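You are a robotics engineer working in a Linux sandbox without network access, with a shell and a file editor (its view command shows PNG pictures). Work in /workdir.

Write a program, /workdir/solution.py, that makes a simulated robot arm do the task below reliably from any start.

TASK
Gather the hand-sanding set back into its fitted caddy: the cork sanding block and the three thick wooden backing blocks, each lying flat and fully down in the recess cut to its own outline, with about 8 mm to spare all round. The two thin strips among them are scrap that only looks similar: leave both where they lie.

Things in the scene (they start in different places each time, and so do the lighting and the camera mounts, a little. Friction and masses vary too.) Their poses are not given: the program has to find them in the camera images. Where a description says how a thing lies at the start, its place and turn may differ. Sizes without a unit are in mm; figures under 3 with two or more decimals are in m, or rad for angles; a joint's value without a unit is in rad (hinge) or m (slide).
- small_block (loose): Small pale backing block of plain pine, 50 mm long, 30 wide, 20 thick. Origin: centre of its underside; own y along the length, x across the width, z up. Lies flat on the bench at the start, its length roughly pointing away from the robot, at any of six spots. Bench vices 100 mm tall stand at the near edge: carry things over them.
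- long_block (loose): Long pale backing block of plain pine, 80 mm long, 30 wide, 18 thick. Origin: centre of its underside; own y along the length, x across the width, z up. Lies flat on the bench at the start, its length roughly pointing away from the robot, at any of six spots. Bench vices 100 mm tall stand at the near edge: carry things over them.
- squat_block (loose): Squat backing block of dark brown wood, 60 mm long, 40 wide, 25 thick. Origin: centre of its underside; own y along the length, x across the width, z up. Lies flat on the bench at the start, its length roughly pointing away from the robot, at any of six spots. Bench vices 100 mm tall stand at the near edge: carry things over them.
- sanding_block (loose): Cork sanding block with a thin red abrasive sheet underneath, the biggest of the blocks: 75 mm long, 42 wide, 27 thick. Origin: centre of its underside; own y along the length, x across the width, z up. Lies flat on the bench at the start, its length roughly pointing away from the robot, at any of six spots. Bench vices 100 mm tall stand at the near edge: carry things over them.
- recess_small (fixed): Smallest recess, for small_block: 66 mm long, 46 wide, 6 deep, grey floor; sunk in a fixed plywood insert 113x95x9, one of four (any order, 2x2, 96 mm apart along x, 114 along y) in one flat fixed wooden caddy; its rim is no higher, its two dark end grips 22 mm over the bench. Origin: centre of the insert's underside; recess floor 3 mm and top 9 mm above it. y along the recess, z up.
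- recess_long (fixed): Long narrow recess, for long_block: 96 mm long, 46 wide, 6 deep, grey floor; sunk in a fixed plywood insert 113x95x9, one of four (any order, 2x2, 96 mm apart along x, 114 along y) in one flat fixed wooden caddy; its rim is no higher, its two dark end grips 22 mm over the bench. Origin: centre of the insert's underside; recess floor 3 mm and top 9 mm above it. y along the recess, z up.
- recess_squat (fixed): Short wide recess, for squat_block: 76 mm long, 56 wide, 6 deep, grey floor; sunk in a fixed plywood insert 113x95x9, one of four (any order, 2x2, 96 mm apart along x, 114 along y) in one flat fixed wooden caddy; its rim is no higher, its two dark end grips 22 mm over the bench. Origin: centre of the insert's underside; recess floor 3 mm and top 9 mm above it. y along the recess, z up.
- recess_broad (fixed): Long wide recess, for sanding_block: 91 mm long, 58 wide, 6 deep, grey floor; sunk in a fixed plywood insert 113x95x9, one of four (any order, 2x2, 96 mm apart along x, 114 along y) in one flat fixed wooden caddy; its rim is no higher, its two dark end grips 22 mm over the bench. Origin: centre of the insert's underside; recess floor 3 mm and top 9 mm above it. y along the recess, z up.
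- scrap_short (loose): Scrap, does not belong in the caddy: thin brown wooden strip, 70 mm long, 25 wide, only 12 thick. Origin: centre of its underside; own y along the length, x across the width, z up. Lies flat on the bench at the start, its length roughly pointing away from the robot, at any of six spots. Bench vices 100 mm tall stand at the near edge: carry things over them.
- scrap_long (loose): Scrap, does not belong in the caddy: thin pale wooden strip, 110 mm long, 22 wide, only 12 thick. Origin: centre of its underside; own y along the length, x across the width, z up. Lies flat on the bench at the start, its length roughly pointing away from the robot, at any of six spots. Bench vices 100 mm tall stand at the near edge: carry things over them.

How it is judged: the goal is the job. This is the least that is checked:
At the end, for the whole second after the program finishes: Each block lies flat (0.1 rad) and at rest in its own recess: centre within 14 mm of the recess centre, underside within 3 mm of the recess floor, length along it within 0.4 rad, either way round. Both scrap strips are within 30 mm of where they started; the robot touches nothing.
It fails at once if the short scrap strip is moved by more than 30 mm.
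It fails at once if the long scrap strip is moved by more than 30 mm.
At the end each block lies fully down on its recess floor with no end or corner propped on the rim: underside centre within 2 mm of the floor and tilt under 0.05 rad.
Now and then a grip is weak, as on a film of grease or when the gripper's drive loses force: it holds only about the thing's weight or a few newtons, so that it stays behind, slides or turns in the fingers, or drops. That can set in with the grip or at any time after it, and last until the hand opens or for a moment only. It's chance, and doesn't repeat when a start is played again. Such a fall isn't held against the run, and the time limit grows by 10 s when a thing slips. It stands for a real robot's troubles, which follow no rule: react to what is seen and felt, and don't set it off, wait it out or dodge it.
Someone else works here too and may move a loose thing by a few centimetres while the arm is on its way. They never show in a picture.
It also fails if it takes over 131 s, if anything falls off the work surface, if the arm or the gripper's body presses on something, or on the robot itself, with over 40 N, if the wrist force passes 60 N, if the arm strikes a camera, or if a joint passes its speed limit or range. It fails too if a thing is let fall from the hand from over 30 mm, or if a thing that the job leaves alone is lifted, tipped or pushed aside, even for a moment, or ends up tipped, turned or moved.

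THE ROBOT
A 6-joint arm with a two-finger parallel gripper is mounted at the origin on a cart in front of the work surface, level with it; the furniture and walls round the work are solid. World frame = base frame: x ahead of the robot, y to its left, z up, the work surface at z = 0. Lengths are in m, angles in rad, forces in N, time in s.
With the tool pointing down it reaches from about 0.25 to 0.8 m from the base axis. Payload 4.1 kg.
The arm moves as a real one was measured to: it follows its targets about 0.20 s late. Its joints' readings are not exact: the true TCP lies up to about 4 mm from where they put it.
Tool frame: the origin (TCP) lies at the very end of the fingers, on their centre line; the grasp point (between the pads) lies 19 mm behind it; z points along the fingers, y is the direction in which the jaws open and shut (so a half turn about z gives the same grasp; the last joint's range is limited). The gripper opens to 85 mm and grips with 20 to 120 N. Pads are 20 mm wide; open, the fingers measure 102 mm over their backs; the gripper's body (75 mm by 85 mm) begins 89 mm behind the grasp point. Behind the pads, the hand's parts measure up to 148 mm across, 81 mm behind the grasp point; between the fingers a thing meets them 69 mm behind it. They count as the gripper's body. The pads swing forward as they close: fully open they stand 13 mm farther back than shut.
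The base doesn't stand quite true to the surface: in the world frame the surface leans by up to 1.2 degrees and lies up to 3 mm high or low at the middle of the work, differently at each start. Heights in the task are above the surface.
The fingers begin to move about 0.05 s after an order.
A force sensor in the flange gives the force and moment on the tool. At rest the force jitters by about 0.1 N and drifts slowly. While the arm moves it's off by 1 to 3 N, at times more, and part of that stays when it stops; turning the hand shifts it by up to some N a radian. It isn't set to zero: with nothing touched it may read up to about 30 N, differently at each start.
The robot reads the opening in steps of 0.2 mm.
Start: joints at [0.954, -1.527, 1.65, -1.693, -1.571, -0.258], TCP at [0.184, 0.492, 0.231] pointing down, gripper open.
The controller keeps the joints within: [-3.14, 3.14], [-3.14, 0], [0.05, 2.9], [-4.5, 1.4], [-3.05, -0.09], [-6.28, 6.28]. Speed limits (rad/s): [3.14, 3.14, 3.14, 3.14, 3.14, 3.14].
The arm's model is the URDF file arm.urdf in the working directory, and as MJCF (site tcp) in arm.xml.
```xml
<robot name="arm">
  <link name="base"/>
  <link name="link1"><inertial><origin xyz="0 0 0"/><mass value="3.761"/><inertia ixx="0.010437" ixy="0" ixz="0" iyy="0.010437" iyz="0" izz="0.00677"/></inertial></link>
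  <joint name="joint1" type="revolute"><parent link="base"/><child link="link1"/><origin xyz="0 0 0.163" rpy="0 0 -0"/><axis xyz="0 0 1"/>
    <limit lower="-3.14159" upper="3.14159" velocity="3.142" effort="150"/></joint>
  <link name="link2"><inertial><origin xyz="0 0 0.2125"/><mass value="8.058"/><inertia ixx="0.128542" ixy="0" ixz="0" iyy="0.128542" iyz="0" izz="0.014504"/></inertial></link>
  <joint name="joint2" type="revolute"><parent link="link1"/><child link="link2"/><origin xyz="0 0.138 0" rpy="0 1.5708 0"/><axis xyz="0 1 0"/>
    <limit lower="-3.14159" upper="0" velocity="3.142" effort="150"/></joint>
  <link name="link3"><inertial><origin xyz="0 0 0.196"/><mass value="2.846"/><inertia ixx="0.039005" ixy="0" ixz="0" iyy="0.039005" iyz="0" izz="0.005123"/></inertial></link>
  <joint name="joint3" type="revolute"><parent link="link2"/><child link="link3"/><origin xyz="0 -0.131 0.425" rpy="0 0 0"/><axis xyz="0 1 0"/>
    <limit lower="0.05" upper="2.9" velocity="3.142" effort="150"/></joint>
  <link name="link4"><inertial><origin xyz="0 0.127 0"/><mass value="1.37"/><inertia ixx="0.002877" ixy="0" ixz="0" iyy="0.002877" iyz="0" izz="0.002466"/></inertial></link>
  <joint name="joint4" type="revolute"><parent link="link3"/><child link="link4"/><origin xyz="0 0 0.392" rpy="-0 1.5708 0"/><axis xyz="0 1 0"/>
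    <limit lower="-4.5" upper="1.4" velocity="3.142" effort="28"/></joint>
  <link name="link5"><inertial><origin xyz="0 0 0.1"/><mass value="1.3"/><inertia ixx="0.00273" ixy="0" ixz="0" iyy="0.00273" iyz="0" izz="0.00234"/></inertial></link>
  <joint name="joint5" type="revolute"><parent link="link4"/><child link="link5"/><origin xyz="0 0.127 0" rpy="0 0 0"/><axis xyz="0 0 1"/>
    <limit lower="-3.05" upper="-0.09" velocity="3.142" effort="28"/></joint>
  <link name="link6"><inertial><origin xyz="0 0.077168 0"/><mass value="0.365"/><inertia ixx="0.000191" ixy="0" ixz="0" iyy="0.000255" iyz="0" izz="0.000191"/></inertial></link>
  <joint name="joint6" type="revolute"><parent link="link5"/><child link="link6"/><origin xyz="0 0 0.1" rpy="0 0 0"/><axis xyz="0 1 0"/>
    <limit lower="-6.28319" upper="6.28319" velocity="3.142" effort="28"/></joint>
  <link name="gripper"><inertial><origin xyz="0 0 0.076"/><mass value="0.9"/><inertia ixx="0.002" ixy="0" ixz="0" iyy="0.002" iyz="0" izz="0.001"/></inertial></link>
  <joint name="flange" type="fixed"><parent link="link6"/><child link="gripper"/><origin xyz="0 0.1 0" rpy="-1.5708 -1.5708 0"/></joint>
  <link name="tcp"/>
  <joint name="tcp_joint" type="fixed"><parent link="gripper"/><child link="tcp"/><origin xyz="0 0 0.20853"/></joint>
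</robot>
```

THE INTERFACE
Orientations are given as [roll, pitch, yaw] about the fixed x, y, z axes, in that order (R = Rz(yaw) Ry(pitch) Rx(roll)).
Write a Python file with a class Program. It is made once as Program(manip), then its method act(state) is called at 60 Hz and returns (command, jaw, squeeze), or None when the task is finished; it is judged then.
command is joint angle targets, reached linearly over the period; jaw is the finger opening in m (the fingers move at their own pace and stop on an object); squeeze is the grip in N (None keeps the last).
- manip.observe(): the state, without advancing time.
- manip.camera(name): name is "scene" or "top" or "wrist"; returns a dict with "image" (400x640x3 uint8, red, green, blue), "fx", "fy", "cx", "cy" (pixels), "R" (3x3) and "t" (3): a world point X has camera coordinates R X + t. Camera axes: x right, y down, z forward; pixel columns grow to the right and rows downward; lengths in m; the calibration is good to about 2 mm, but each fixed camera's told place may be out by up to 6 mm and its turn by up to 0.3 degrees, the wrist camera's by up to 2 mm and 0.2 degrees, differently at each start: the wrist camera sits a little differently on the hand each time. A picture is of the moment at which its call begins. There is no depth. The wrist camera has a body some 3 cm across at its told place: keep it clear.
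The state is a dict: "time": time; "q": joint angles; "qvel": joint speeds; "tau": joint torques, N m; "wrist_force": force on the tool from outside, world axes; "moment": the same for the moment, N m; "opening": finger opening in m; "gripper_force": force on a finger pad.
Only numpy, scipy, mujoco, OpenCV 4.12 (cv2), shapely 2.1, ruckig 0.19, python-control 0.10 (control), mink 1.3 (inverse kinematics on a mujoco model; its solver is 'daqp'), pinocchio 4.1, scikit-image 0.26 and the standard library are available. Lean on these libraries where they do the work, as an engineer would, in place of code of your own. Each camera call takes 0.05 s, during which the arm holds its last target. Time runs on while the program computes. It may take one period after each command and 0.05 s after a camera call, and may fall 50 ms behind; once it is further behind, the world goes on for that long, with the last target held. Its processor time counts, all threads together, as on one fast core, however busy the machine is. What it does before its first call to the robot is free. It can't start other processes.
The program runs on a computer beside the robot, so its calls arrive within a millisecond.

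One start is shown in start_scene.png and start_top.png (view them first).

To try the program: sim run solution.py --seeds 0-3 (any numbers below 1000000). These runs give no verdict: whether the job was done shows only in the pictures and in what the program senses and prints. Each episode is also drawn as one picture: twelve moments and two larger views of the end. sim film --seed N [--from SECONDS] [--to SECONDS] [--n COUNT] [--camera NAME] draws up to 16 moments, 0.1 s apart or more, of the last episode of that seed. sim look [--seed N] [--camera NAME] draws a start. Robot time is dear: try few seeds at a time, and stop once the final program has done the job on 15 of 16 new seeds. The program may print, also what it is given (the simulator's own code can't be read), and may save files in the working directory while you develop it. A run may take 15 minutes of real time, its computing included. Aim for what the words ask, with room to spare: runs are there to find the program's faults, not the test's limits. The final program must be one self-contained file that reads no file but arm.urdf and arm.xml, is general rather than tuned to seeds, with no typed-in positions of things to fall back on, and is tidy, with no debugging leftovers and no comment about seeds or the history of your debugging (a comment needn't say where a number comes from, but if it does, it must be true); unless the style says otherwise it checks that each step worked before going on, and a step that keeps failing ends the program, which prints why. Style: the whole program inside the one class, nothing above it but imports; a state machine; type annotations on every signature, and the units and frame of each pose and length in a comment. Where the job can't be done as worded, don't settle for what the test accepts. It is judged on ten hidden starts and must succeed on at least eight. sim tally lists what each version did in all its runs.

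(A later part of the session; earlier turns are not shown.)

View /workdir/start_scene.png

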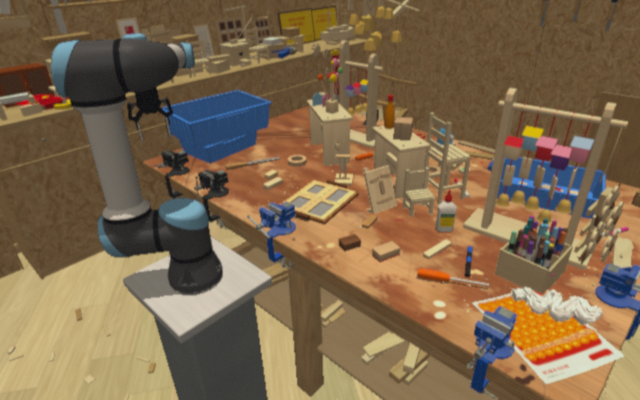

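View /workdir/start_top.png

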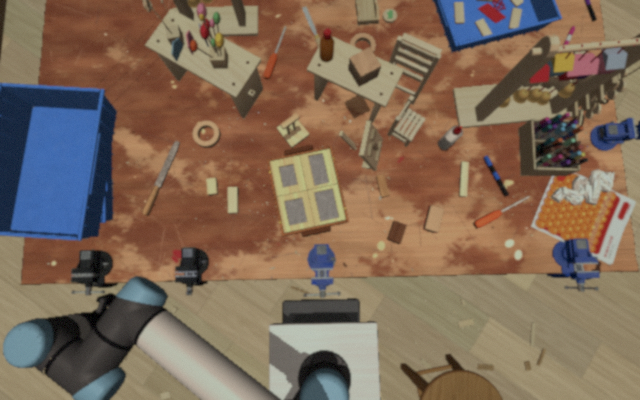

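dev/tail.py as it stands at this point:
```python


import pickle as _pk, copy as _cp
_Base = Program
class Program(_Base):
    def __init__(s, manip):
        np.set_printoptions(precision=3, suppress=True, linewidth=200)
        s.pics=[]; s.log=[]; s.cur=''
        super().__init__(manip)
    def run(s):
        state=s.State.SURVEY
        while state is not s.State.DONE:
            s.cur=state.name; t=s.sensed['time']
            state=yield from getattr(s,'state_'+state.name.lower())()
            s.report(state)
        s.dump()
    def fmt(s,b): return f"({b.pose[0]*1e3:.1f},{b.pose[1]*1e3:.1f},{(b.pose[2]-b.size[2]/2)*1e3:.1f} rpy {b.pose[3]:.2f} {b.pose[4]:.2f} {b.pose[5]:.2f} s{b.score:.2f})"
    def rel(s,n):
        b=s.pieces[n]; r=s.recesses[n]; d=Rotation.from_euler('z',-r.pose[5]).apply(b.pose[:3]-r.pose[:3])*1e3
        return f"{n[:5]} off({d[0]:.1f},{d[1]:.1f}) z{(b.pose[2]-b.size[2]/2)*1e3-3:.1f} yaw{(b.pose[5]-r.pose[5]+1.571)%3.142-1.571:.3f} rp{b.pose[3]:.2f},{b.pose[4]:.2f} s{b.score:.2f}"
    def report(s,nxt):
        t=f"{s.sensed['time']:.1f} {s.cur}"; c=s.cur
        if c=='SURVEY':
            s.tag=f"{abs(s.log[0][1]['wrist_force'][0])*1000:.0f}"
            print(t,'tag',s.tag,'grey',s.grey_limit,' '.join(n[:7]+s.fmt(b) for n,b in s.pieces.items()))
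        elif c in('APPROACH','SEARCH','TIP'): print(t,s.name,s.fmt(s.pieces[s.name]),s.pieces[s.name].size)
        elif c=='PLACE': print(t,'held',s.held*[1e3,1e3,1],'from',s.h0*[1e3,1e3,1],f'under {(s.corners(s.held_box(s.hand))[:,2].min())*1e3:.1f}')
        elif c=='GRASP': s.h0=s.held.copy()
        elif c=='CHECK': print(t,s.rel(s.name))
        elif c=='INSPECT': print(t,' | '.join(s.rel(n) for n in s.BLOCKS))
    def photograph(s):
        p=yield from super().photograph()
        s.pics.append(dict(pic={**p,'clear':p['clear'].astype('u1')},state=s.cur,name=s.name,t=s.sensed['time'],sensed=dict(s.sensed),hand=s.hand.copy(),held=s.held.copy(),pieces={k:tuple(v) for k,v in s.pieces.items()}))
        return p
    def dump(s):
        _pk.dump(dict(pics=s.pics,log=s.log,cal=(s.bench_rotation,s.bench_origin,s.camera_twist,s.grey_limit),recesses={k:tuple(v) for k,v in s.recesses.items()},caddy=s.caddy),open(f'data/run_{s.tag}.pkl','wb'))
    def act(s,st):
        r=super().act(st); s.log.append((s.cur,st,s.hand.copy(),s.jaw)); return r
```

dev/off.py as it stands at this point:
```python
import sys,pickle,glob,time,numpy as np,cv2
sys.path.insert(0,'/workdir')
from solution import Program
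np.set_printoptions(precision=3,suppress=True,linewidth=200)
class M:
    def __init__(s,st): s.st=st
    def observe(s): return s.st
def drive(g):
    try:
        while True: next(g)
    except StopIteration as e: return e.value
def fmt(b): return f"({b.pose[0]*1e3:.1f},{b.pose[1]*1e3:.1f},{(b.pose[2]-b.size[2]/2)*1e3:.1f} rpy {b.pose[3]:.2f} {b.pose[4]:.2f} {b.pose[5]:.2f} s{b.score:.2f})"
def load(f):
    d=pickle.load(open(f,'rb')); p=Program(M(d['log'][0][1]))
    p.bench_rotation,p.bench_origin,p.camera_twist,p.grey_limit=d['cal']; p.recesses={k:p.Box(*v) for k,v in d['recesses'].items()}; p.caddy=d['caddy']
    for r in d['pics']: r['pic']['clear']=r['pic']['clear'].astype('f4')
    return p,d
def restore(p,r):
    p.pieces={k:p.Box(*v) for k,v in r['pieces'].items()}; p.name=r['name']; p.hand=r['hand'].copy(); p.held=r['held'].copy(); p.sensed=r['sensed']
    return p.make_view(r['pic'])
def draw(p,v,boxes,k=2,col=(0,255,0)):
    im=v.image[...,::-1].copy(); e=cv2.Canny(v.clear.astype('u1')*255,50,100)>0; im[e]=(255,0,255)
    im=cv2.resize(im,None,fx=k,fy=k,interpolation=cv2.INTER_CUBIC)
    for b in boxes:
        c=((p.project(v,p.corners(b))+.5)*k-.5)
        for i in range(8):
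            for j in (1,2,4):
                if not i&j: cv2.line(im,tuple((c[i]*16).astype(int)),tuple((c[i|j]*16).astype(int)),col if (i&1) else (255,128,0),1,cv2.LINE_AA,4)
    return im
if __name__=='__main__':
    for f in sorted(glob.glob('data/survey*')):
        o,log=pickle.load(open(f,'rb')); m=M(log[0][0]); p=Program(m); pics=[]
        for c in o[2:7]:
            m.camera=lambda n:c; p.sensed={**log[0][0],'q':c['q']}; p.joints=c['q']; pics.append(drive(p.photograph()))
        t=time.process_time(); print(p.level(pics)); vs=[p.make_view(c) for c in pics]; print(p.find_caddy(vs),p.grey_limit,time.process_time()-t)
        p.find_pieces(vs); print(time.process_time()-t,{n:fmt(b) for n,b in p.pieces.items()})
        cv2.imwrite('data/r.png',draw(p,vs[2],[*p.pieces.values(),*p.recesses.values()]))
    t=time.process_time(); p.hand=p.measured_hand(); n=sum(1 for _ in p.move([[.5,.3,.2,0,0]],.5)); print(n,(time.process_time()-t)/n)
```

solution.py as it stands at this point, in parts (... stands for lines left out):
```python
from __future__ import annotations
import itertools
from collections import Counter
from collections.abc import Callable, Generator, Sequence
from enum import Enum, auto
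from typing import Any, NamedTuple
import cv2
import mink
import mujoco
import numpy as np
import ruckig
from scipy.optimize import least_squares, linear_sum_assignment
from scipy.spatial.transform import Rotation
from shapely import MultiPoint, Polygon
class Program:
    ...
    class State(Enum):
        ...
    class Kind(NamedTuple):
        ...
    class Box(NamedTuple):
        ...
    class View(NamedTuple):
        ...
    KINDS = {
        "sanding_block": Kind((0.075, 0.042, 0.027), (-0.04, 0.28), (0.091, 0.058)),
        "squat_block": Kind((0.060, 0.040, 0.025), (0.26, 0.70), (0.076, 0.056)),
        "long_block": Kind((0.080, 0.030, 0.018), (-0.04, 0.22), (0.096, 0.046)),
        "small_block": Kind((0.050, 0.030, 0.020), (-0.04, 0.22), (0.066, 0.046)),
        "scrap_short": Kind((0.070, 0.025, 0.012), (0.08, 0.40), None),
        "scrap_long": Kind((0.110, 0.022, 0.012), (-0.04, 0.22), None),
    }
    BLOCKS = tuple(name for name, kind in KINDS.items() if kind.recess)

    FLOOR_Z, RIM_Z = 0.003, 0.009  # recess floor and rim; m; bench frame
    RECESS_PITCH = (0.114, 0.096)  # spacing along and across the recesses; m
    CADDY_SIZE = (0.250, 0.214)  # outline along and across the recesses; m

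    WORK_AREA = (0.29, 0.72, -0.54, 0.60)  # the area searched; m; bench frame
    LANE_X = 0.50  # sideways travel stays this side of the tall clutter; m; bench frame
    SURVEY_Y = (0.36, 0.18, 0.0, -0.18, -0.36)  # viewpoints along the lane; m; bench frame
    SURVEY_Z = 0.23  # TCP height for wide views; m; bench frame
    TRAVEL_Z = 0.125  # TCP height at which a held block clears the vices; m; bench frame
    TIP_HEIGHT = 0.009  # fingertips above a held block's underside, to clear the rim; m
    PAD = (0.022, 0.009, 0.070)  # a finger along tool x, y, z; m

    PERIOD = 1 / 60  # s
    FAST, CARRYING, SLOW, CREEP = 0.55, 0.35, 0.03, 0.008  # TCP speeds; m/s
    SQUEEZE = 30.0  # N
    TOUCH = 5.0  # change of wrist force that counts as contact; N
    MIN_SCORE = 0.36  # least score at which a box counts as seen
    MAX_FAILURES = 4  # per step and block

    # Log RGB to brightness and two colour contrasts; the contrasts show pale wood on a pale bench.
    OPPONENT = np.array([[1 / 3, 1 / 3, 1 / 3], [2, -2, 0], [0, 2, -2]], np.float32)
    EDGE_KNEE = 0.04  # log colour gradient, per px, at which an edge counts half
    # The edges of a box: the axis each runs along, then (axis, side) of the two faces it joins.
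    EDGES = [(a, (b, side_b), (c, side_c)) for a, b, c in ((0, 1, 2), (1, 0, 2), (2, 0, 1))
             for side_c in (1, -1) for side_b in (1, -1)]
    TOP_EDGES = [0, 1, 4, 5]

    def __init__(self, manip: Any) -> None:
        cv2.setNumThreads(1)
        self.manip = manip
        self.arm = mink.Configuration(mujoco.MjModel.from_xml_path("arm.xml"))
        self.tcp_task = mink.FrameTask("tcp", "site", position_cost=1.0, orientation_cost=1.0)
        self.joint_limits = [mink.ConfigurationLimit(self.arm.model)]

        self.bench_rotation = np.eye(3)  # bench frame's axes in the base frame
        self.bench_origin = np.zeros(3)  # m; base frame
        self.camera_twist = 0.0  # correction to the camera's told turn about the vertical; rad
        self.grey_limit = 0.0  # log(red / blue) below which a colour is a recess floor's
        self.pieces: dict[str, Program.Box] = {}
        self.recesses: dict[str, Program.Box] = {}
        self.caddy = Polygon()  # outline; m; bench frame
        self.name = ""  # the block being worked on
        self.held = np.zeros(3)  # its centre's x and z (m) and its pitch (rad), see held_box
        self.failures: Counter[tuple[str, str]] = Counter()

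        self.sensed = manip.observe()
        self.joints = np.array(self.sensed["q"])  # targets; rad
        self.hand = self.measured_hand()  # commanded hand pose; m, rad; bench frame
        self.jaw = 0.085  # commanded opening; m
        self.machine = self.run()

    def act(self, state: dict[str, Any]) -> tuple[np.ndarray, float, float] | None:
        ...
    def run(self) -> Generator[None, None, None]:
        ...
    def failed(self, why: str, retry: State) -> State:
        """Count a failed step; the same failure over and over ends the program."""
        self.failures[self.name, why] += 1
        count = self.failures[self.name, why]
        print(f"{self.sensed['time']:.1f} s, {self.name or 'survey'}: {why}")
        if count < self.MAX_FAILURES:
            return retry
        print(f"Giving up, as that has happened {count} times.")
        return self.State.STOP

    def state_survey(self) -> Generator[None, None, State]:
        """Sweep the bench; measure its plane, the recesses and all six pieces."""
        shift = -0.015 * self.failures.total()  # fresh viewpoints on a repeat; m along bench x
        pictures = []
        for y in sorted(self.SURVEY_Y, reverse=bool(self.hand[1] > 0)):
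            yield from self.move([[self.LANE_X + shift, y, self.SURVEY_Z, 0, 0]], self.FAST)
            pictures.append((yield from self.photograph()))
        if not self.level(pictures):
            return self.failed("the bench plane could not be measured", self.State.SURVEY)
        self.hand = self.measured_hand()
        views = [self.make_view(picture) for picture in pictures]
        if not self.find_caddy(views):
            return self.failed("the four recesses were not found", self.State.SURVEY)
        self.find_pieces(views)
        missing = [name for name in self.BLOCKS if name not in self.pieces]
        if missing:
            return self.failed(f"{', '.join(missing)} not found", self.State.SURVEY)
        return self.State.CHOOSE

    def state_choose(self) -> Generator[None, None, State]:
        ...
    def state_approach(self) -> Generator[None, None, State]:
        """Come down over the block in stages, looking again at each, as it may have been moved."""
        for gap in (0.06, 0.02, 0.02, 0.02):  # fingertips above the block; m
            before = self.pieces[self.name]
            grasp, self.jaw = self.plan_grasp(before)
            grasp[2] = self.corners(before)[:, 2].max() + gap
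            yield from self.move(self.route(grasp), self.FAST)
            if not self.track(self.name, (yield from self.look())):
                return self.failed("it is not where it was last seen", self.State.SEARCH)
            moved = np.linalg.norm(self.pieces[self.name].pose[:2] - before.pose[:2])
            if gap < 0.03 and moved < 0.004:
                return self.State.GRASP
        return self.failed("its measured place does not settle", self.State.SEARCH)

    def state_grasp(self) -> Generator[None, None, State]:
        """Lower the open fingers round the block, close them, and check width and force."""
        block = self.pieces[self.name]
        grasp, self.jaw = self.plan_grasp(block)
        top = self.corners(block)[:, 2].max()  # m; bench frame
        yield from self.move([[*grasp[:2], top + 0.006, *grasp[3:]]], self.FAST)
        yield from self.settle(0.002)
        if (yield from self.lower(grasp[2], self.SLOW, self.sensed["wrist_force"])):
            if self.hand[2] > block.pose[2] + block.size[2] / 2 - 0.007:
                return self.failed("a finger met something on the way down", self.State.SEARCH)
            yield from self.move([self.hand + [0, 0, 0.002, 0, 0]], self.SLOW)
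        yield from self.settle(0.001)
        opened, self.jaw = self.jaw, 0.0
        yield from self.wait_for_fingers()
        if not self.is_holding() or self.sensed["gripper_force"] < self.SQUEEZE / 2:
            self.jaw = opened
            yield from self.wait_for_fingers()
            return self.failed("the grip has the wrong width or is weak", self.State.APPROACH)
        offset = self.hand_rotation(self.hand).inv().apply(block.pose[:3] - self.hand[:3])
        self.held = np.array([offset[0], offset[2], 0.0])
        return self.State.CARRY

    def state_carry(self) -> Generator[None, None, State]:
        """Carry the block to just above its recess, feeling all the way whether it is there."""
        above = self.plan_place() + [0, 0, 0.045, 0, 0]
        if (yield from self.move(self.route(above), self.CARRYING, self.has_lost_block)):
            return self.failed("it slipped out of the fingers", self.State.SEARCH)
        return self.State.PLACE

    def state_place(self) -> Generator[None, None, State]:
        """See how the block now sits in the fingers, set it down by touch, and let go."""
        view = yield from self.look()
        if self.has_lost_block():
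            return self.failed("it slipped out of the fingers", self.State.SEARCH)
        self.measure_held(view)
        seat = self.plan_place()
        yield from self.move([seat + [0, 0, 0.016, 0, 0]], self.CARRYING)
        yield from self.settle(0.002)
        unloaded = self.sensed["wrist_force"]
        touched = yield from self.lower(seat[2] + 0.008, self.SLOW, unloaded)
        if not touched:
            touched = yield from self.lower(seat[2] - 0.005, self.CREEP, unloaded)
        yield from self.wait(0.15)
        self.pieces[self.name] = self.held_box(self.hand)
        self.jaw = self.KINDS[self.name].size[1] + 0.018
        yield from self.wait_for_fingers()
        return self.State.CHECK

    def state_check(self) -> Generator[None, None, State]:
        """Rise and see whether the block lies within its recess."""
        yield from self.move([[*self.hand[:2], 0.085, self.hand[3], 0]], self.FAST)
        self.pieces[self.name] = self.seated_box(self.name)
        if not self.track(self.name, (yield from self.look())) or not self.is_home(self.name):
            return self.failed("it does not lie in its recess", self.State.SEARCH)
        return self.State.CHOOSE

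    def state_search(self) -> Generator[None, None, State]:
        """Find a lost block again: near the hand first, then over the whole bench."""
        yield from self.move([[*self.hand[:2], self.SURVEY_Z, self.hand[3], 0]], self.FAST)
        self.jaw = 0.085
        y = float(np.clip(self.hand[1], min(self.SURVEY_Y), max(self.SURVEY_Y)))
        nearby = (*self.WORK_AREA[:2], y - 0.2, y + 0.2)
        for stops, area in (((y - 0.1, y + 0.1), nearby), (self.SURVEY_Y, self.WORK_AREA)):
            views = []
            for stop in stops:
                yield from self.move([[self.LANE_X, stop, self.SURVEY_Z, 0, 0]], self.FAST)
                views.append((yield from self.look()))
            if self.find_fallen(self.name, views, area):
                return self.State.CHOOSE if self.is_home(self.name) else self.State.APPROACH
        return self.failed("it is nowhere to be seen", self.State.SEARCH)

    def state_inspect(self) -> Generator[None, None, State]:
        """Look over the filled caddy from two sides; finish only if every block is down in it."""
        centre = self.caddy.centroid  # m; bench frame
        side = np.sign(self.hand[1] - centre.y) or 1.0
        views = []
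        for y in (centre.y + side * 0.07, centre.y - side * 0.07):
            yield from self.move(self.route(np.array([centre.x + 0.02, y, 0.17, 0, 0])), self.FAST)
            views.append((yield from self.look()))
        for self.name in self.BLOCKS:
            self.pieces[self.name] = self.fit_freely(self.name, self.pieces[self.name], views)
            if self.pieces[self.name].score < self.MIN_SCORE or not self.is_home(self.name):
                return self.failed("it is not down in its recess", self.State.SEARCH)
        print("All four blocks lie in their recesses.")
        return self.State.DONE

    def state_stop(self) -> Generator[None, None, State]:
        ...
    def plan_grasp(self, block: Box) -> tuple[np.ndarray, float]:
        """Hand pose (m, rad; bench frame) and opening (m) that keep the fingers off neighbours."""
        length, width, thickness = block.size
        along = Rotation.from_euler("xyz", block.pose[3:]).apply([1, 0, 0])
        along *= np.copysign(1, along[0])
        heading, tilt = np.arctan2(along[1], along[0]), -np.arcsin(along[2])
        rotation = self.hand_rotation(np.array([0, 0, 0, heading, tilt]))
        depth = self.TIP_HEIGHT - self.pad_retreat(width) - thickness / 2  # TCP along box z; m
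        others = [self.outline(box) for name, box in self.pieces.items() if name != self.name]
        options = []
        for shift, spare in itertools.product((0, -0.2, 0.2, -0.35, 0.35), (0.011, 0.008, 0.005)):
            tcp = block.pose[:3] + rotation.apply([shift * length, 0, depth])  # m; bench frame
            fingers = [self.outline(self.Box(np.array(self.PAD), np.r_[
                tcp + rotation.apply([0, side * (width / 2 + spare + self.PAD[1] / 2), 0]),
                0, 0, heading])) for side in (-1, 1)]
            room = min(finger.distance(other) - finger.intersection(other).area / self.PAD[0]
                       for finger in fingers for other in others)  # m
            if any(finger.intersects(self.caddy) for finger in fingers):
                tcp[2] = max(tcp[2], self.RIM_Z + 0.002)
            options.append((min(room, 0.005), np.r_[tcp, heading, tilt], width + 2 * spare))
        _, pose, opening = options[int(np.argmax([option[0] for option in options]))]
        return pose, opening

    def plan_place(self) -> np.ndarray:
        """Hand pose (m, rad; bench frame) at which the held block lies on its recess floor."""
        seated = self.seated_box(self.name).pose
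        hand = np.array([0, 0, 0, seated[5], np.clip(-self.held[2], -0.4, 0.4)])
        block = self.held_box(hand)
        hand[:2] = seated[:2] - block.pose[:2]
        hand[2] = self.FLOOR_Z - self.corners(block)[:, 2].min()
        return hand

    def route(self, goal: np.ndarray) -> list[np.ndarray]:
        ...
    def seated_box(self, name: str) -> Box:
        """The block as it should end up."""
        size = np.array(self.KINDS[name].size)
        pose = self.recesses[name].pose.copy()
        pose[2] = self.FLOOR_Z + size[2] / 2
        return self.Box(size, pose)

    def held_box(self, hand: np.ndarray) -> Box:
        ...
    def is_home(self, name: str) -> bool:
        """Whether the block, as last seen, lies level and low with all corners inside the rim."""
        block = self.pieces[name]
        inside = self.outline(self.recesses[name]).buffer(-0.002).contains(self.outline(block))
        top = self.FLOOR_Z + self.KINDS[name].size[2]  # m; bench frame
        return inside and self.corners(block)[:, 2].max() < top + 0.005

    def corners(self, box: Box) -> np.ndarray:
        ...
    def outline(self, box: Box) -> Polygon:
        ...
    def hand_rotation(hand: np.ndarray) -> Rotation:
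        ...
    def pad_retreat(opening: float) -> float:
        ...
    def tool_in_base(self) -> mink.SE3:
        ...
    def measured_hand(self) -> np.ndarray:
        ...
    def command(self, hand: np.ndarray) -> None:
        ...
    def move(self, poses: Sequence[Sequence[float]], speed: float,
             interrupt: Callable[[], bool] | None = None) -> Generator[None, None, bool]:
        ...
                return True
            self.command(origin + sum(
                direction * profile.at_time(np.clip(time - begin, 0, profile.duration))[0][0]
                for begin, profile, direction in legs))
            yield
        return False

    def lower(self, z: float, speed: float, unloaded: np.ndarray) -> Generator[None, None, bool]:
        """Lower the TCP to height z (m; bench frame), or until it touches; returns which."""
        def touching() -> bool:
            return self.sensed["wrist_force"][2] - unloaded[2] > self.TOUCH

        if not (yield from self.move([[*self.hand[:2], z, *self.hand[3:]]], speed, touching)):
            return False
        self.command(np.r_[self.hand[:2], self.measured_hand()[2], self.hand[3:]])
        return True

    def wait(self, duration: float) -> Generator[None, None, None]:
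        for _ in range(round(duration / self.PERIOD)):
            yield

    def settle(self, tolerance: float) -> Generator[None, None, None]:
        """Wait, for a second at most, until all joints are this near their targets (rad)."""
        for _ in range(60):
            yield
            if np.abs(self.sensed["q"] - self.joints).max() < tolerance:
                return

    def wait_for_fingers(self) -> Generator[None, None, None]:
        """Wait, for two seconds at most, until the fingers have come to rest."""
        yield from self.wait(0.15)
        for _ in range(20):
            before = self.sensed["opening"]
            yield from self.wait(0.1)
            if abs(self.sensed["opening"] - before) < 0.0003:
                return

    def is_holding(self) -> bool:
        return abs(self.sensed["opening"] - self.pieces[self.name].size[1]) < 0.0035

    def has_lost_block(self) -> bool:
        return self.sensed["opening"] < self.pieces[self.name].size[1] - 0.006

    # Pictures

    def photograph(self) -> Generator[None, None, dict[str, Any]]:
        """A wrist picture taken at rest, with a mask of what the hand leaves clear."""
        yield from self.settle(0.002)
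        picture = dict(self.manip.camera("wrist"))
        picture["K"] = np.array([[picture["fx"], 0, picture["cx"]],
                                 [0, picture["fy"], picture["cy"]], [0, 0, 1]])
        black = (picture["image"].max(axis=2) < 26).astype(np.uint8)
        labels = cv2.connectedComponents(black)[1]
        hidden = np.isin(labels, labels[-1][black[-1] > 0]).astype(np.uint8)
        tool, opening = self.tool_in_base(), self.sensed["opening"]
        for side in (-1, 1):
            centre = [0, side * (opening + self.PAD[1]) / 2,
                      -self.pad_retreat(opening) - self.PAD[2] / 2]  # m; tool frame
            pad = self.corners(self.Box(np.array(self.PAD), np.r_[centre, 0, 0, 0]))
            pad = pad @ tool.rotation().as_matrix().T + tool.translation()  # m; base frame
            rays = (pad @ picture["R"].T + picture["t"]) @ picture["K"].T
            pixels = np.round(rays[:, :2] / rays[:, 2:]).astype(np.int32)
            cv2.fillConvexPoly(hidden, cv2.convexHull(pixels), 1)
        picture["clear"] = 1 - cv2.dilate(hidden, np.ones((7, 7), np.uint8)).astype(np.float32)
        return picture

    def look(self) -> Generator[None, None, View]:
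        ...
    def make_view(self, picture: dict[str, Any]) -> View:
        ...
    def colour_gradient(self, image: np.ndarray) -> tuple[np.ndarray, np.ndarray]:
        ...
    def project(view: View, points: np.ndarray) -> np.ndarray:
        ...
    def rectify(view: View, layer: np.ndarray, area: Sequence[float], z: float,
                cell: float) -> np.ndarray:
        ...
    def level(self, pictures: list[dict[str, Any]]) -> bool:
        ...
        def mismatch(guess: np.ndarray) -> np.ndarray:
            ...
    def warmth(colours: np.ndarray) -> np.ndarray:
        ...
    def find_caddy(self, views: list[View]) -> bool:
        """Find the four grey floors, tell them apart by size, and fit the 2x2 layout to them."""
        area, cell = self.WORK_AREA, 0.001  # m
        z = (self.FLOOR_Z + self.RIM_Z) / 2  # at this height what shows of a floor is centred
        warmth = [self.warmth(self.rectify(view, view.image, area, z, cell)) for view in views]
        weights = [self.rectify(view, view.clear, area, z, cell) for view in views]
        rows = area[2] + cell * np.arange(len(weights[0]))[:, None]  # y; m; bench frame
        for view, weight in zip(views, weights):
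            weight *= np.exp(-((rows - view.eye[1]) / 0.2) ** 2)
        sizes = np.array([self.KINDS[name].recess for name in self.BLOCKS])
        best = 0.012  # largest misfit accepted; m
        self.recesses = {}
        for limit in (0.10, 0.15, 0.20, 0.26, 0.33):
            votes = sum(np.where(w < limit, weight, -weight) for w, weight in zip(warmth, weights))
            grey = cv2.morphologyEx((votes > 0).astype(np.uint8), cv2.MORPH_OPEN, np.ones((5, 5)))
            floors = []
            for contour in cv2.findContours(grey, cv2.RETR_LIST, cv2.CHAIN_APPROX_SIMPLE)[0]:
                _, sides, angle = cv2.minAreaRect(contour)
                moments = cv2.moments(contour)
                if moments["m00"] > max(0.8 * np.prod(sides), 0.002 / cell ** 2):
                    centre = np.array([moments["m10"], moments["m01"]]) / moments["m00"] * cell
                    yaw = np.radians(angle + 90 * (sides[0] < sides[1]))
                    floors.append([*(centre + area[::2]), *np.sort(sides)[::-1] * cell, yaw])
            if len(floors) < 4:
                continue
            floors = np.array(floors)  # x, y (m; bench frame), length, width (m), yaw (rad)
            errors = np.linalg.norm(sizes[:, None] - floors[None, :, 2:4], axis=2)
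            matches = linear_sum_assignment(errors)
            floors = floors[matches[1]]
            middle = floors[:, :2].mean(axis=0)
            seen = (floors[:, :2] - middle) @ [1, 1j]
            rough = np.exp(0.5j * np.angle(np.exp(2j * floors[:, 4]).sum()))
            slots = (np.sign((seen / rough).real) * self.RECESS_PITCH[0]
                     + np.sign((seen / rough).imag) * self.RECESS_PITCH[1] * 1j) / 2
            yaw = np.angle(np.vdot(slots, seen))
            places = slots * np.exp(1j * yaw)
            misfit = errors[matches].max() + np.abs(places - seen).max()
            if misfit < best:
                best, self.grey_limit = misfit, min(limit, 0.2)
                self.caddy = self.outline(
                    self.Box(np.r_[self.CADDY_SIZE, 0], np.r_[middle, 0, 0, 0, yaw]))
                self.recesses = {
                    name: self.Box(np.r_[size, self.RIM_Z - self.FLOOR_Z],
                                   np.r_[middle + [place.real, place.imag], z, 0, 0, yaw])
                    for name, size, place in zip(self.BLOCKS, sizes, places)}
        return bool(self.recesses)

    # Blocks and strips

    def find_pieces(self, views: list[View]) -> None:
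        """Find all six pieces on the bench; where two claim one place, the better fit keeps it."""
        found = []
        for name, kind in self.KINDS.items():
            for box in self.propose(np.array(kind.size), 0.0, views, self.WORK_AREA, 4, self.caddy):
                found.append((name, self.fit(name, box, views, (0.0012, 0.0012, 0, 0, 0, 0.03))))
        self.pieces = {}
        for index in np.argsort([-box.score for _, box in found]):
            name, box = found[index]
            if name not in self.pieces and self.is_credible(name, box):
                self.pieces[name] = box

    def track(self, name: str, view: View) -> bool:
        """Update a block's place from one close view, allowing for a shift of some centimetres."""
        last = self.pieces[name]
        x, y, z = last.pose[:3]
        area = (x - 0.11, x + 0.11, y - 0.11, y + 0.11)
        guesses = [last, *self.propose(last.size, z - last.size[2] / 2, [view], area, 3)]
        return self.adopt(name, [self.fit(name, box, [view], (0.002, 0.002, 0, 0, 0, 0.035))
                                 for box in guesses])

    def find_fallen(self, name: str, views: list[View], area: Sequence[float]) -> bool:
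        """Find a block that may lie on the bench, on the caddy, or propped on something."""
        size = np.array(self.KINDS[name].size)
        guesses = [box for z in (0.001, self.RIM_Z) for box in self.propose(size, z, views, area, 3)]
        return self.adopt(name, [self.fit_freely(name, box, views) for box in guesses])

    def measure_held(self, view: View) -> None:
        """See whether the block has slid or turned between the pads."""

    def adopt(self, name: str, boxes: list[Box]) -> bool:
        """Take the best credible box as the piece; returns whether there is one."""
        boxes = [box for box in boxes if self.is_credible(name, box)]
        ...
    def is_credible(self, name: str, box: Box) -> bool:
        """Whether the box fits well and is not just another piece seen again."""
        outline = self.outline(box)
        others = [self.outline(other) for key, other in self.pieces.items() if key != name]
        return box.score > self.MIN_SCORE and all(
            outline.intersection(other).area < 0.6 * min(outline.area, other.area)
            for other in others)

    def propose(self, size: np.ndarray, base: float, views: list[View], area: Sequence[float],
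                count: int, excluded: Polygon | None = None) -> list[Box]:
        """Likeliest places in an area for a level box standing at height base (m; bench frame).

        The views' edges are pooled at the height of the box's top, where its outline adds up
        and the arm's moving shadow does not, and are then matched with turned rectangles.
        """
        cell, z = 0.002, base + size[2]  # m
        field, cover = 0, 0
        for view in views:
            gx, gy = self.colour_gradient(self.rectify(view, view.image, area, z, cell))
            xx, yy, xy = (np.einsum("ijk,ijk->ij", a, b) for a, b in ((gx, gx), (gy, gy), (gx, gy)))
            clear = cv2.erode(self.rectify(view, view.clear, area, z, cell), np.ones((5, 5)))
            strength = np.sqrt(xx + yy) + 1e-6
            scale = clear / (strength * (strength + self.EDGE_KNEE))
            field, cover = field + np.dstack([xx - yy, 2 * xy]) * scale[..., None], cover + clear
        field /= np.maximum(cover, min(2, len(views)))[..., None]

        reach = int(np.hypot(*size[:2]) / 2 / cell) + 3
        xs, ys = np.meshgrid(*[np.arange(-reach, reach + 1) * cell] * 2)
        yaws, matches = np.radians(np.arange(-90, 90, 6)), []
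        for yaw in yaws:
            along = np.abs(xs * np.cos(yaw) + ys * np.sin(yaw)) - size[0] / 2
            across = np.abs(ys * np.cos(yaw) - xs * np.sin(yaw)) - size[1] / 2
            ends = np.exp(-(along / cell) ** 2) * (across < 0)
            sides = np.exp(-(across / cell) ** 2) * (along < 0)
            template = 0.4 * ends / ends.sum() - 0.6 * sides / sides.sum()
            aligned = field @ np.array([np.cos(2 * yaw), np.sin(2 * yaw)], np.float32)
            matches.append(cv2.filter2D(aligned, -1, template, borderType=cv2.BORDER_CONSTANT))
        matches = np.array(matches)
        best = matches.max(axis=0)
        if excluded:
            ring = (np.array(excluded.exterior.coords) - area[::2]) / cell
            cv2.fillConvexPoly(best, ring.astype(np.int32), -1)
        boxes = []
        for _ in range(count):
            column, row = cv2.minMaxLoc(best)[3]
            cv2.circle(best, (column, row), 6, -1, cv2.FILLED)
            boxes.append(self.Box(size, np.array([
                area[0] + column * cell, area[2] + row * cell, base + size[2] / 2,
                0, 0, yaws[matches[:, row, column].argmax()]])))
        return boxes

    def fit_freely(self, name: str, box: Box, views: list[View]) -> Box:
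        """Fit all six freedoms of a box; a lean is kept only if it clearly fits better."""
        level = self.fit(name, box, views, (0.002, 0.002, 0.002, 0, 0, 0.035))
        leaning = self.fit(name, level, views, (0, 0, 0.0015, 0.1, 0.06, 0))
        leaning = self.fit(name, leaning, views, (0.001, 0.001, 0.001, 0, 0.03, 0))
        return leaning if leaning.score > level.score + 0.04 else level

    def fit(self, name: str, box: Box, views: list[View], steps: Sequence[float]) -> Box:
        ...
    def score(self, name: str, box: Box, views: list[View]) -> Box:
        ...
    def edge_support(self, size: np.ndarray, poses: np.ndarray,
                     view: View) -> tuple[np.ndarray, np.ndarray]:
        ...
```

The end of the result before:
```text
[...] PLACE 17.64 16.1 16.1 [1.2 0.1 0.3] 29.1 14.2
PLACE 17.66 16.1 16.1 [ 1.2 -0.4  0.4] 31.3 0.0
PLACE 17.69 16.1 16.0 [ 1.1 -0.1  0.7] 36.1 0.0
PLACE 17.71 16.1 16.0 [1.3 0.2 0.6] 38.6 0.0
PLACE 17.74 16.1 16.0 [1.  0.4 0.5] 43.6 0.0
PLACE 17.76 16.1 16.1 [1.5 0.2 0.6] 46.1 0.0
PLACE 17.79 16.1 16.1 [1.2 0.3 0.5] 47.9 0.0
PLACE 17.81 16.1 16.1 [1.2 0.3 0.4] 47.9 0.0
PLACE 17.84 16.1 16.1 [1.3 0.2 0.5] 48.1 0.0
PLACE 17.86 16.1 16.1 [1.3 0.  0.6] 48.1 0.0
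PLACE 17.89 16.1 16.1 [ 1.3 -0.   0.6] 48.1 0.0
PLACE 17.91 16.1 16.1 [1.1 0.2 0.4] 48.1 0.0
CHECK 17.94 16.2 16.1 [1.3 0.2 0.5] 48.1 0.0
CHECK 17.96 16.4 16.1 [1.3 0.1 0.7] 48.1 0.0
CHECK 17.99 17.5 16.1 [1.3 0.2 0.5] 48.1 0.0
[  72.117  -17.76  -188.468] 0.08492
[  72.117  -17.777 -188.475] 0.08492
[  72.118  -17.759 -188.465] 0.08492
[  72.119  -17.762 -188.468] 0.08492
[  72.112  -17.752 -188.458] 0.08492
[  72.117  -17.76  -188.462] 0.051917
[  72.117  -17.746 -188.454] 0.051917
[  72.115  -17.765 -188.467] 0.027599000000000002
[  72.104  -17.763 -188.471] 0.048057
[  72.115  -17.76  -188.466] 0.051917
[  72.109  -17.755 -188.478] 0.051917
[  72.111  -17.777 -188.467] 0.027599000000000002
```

```bash
cd /workdir; python - <<'E'
s=open('solution.py').read()
def rep(a,b,n=1):
    global s
    assert s.count(a)>=1,a
    s=s.replace(a,b)
def between(a,b,new):
    global s
    i=s.index(a); j=s.index(b,i); s=s[:i]+new+s[j:]
rep("    FLOOR_Z, RIM_Z = 0.003, 0.009  # recess floor and rim; m; bench frame\n","    RECESS_DEPTH = 0.006  # m\n")
rep("FAST, CARRYING, SLOW, CREEP = 0.55, 0.35, 0.03, 0.008","FAST, CARRYING, NEARING, SLOW, CREEP = 0.55, 0.35, 0.05, 0.02, 0.01")
rep("SQUEEZE = 30.0","SQUEEZE = 25.0")
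rep("    MAX_FAILURES","    MIN_SCORE_IN_PLACE = 0.24  # the same for a box seen where it was expected\n    MAX_FAILURES")
rep("        self.name = \"\"  #","        self.floor_z = 0.0  # height of the recess floors; m; bench frame\n        self.name = \"\"  #")
between("    def state_grasp","    def state_carry",'''    def state_grasp(self) -> Generator[None, None, State]:
        """Lower the open fingers round the block, close them, and check width and force."""
        block = self.pieces[self.name]
        grasp, self.jaw = self.plan_grasp(block)
        yield from self.move([[*grasp[:2], self.hand[2], *grasp[3:]]], self.FAST)
        if (yield from self.lower(grasp[2], self.SLOW, self.sensed["wrist_force"])):
            if self.hand[2] > block.pose[2] + block.size[2] / 2 - 0.007:
                return self.failed(self.BLOCKED, self.State.SEARCH)
            yield from self.move([self.hand + [0, 0, 0.003, 0, 0]], self.SLOW)
        opened, self.jaw = self.jaw, 0.0
        yield from self.wait_for_fingers()
        if not self.is_holding():
            self.jaw = opened
            yield from self.wait_for_fingers()
            return self.failed("the grip has the wrong width or is weak", self.State.APPROACH)
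        offset = self.hand_rotation(self.hand).inv().apply(block.pose[:3] - self.hand[:3])
        self.held = np.array([offset[0], offset[2], 0.0])
        return self.State.CARRY

''')
rep("    MAX_FAILURES = 4  # per step and block\n","    MAX_FAILURES = 4  # per step and block\n    BLOCKED = \"the hand met something on the way down\"\n")
between("    def state_place","    def state_search",'''    def state_place(self) -> Generator[None, None, State]:
        """Set the block down by touch and let go."""
        yield from self.settle()
        if self.has_lost_block():
            return self.failed("it slipped out of the fingers", self.State.SEARCH)
        seat, unloaded = self.plan_place(), self.sensed["wrist_force"]
        if not (yield from self.lower(seat[2] + 0.010, self.NEARING, unloaded)):
            yield from self.lower(seat[2] - 0.005, self.CREEP, unloaded)
        yield from self.wait(0.1)
        self.jaw = self.KINDS[self.name].size[1] + 0.018
        yield from self.wait_for_fingers()
        return self.State.CHECK

    def state_check(self) -> Generator[None, None, State]:
        """Rise and see whether the block lies within its recess."""
        yield from self.move([[*self.hand[:2], 0.085, self.hand[3], 0]], self.FAST)
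        self.jaw = 0.085
        yield from self.wait_for_fingers()
        self.pieces[self.name] = self.seated_box(self.name)
        if not self.track(self.name, (yield from self.look())) or not self.is_home(self.name):
            return self.failed("it does not lie in its recess", self.State.SEARCH)
        return self.State.CHOOSE

''')
rep('''        nearby = (*self.WORK_AREA[:2], y - 0.2, y + 0.2)
        for stops, area in (((y - 0.1, y + 0.1), nearby), (self.SURVEY_Y, self.WORK_AREA)):
            views = []
            for stop in stops:
                yield from self.move([[self.LANE_X, stop, self.SURVEY_Z, 0, 0]], self.FAST)
''','''        x = float(np.clip(self.hand[0] + 0.05, 0.46, 0.62))
        nearby = [(x, y - 0.09), (x, y + 0.09)], (*self.WORK_AREA[:2], y - 0.2, y + 0.2)
        everywhere = [(self.LANE_X + 0.04, stop) for stop in self.SURVEY_Y], self.WORK_AREA
        for stops, area in (nearby, everywhere):
            views = []
            for stop in stops:
                yield from self.move([[*stop, self.SURVEY_Z, 0, 0]], self.FAST)
''')
between("        side = np.sign(self.hand[1] - centre.y)","        print(\"All four",'''        side = np.copysign(0.08, self.hand[1] - centre.y)
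        yield from self.move([[*self.hand[:2], self.SURVEY_Z, self.hand[3], 0]], self.FAST)
        views = []
        for y in (centre.y + side, centre.y - side):
            yield from self.move([[centre.x + 0.07, y, self.SURVEY_Z, 0, 0]], self.FAST)
            views.append((yield from self.look()))
        for self.name in self.BLOCKS:
            block = self.fit(self.name, self.pieces[self.name], views, self.LEVEL_STEPS)
            self.pieces[self.name] = block
            if block.score < self.MIN_SCORE or not self.is_home(self.name):
                return self.failed("it is not down in its recess", self.State.SEARCH)
''')
rep("    TOP_EDGES = [0, 1, 4, 5]\n","""    TOP_EDGES = [0, 1, 4, 5]
    # First search steps, by part of the box pose (m, rad), for a level box.
    SLIDE_STEPS = (0.002, 0.002, 0, 0, 0, 0.035)  # its height is known
    LEVEL_STEPS = (0.002, 0.002, 0.002, 0, 0, 0.035)  # its height is not
""")
rep("(0.0012, 0.0012, 0, 0, 0, 0.03)","self.SLIDE_STEPS")
rep("views, (0.002, 0.002, 0.002, 0, 0, 0.035))","views, self.LEVEL_STEPS)")
rep("yield from self.settle(0.002)","yield from self.settle()")
rep('''        along = Rotation.from_euler("xyz", block.pose[3:]).apply([1, 0, 0])
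        along *= np.copysign(1, along[0])
        heading, tilt = np.arctan2(along[1], along[0]), -np.arcsin(along[2])
''','''        heading, tilt = np.arctan(np.tan(block.pose[5])), 0.0
''')
rep('''        for shift, spare in itertools.product((0, -0.2, 0.2, -0.35, 0.35), (0.011, 0.008, 0.005)):''','''        shifts = (0, -0.2, 0.2, -0.35, 0.35)[self.failures[self.name, self.BLOCKED]:]  # of length
        for shift, spare in itertools.product(shifts, (0.011, 0.008, 0.005)):''')
rep("max(tcp[2], self.RIM_Z + 0.002)","max(tcp[2], self.floor_z + self.RECESS_DEPTH + 0.001)")
rep("self.FLOOR_Z - self.corners","self.floor_z - self.corners")
rep("pose[2] = self.FLOOR_Z + size","pose[2] = self.floor_z + size")
rep("top = self.FLOOR_Z + self.K","top = self.floor_z + self.K")
rep("buffer(-0.002)","buffer(-0.003)")
between("    def lower(","    def wait(",'''    def lower(self, z: float, speed: float, unloaded: np.ndarray) -> Generator[None, None, bool]:
        """Lower the TCP to height z (m; bench frame) unless it touches first; returns if it did."""
        def touching() -> bool:
            return self.sensed["wrist_force"][2] - unloaded[2] > self.TOUCH

        touched = yield from self.move([[*self.hand[:2], z, *self.hand[3:]]], speed, touching)
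        touched = touched or (yield from self.settle(touching))
        if touched:
            self.command(np.r_[self.hand[:2], self.measured_hand()[2] + 0.0003, self.hand[3:]])
        return touched

''')
between("    def settle(","    def wait_for_f",'''    def settle(self, interrupt: Callable[[], bool] | None = None) -> Generator[None, None, bool]:
        """Wait, a second at most, for the arm to catch up; returns whether it was interrupted."""
        for _ in range(60):
            yield
            if interrupt and interrupt():
                return True
            if np.abs(self.sensed["q"] - self.joints).max() < 0.002:
                break
        return False

''')
between("    def is_holding","    def has_lost",'''    def is_holding(self) -> bool:
        """Whether the grip is firm and as wide as the block, less what the pads give."""
        give = self.pieces[self.name].size[1] - self.sensed["opening"]  # m
        return -0.002 < give < 0.0045 and self.sensed["gripper_force"] > self.SQUEEZE / 2

''')
rep("size[1] - 0.006\n","size[1] - 0.008\n")
rep('''        black = (picture["image"].max(axis=2) < 26).astype(np.uint8)''','''        image = picture["image"]
        black = ((image.max(axis=2) < 26) & (np.ptp(image, axis=2) < 12)).astype(np.uint8)''')
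# caddy
rep('''        area, cell = self.WORK_AREA, 0.001  # m
        z = (self.FLOOR_Z + self.RIM_Z) / 2  # at this height what shows of a floor is centred
''','''        area, cell = self.WORK_AREA, 0.001  # m
        z = self.floor_z + self.RECESS_DEPTH / 2  # here what shows of a floor is centred on it
''')
rep('''        return bool(self.recesses)
''','''        return bool(self.recesses)

    def measure_floors(self, views: list[View]) -> float:
        """Height of the recess floors (m; bench frame): where the views' grey patches coincide."""
        x_min, y_min, x_max, y_max = self.caddy.bounds
        area, cell = (x_min, x_max, y_min, y_max), 0.001  # m; bench frame
        ranges = [abs(view.eye[1] - self.caddy.centroid.y) for view in views]
        views = [views[index] for index in np.argsort(ranges)[:3]]
        layers = [np.dstack([(self.warmth(view.image) < self.grey_limit) * view.clear, view.clear])
                  for view in views]
        heights, gaps = np.arange(0.003, 0.025, 0.0005), []
        for z in heights:
            maps = [cv2.GaussianBlur(self.rectify(view, layer, area, z, cell), (0, 0), 3)
                    for view, layer in zip(views, layers)]
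            gaps.append(sum(np.mean((a - b)[..., 0][np.minimum(a, b)[..., 1] > 0.99] ** 2)
                            for a, b in itertools.combinations(maps, 2)))
        return heights[np.argmin(gaps)] - self.RECESS_DEPTH / 2
''')
rep('''        self.find_pieces(views)
''','''        self.floor_z = self.measure_floors(views)
        if not self.find_caddy(views):
            return self.failed("the four recesses were not found", self.State.SURVEY)
        self.find_pieces(views)
''')
between('''        return self.adopt(name, [self.fit(name, box, [view]''',"    def find_fallen",'''        boxes = [self.fit(name, box, [view], self.SLIDE_STEPS) for box in guesses]
        return self.adopt(name, boxes, last)

''')
rep("for z in (0.001, self.RIM_Z) for box","for z in (0.001, self.floor_z + 0.003) for box")
between("    def measure_held","    def propose",'''    def adopt(self, name: str, boxes: list[Box], expected: Box | None = None) -> bool:
        """Take the best box that is not another piece as this piece, if it is good enough."""
        boxes = [box for box in boxes if not self.is_taken(name, box)]
        if not boxes:
            return False
        best = boxes[int(np.argmax([box.score for box in boxes]))]
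        in_place = expected is not None and np.linalg.norm((best.pose - expected.pose)[:2]) < 0.005
        if best.score < (self.MIN_SCORE_IN_PLACE if in_place else self.MIN_SCORE):
            return False
        self.pieces[name] = best
        return True

    def is_taken(self, name: str, box: Box) -> bool:
        """Whether the box is just another piece seen again."""
        outline = self.outline(box)
        others = [self.outline(other) for key, other in self.pieces.items() if key != name]
        return any(outline.intersection(other).area > 0.6 * min(outline.area, other.area)
                   for other in others)

''')
rep('''            if name not in self.pieces and self.is_credible(name, box):
                self.pieces[name] = box
''','''            if name not in self.pieces:
                self.adopt(name, [box])
''')
rep("for gap in (0.06, 0.02, 0.02, 0.02)","for gap in (0.06, 0.022, 0.022, 0.022)")
open('solution.py','w').write(s)
t=open('dev/tail.py').read()
t=t.replace("*1e3-3:.1f}","*1e3-s.floor_z*1e3:.1f}").replace("'grey',s.grey_limit","'grey',s.grey_limit,'floor',round(s.floor_z*1e3,1)").replace("caddy=s.caddy","caddy=s.caddy,floor=s.floor_z").replace("'held',s.held*[1e3,1e3,1],'from',s.h0*[1e3,1e3,1],","")
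open('dev/tail.py','w').write(t)
t=open('dev/off.py').read()
t=t.replace("p.caddy=d['caddy']","p.caddy=d['caddy']; p.floor_z=d.get('floor',.009)").replace("        p.find_pieces(vs);","        p.floor_z=p.measure_floors(vs); print('floor',p.floor_z,time.process_time()-t); p.find_caddy(vs); p.find_pieces(vs);")
open('dev/off.py','w').write(t)
E
python dev/off.py | cut -c1-150
```

```text
True
Traceback (most recent call last):
  File "/workdir/dev/off.py", line 35, in <module>
    t=time.process_time(); print(p.level(pics)); vs=[p.make_view(c) for c in pics]; print(p.find_caddy(vs),p.grey_limit,time.process_time()-t)
                                                                                          ~~~~~~~~~~~~^^^^
  File "/workdir/solution.py", line 622, in find_caddy
    name: self.Box(np.r_[size, self.RIM_Z - self.FLOOR_Z],
                               ^^^^^^^^^^
AttributeError: 'Program' object has no attribute 'RIM_Z'
```

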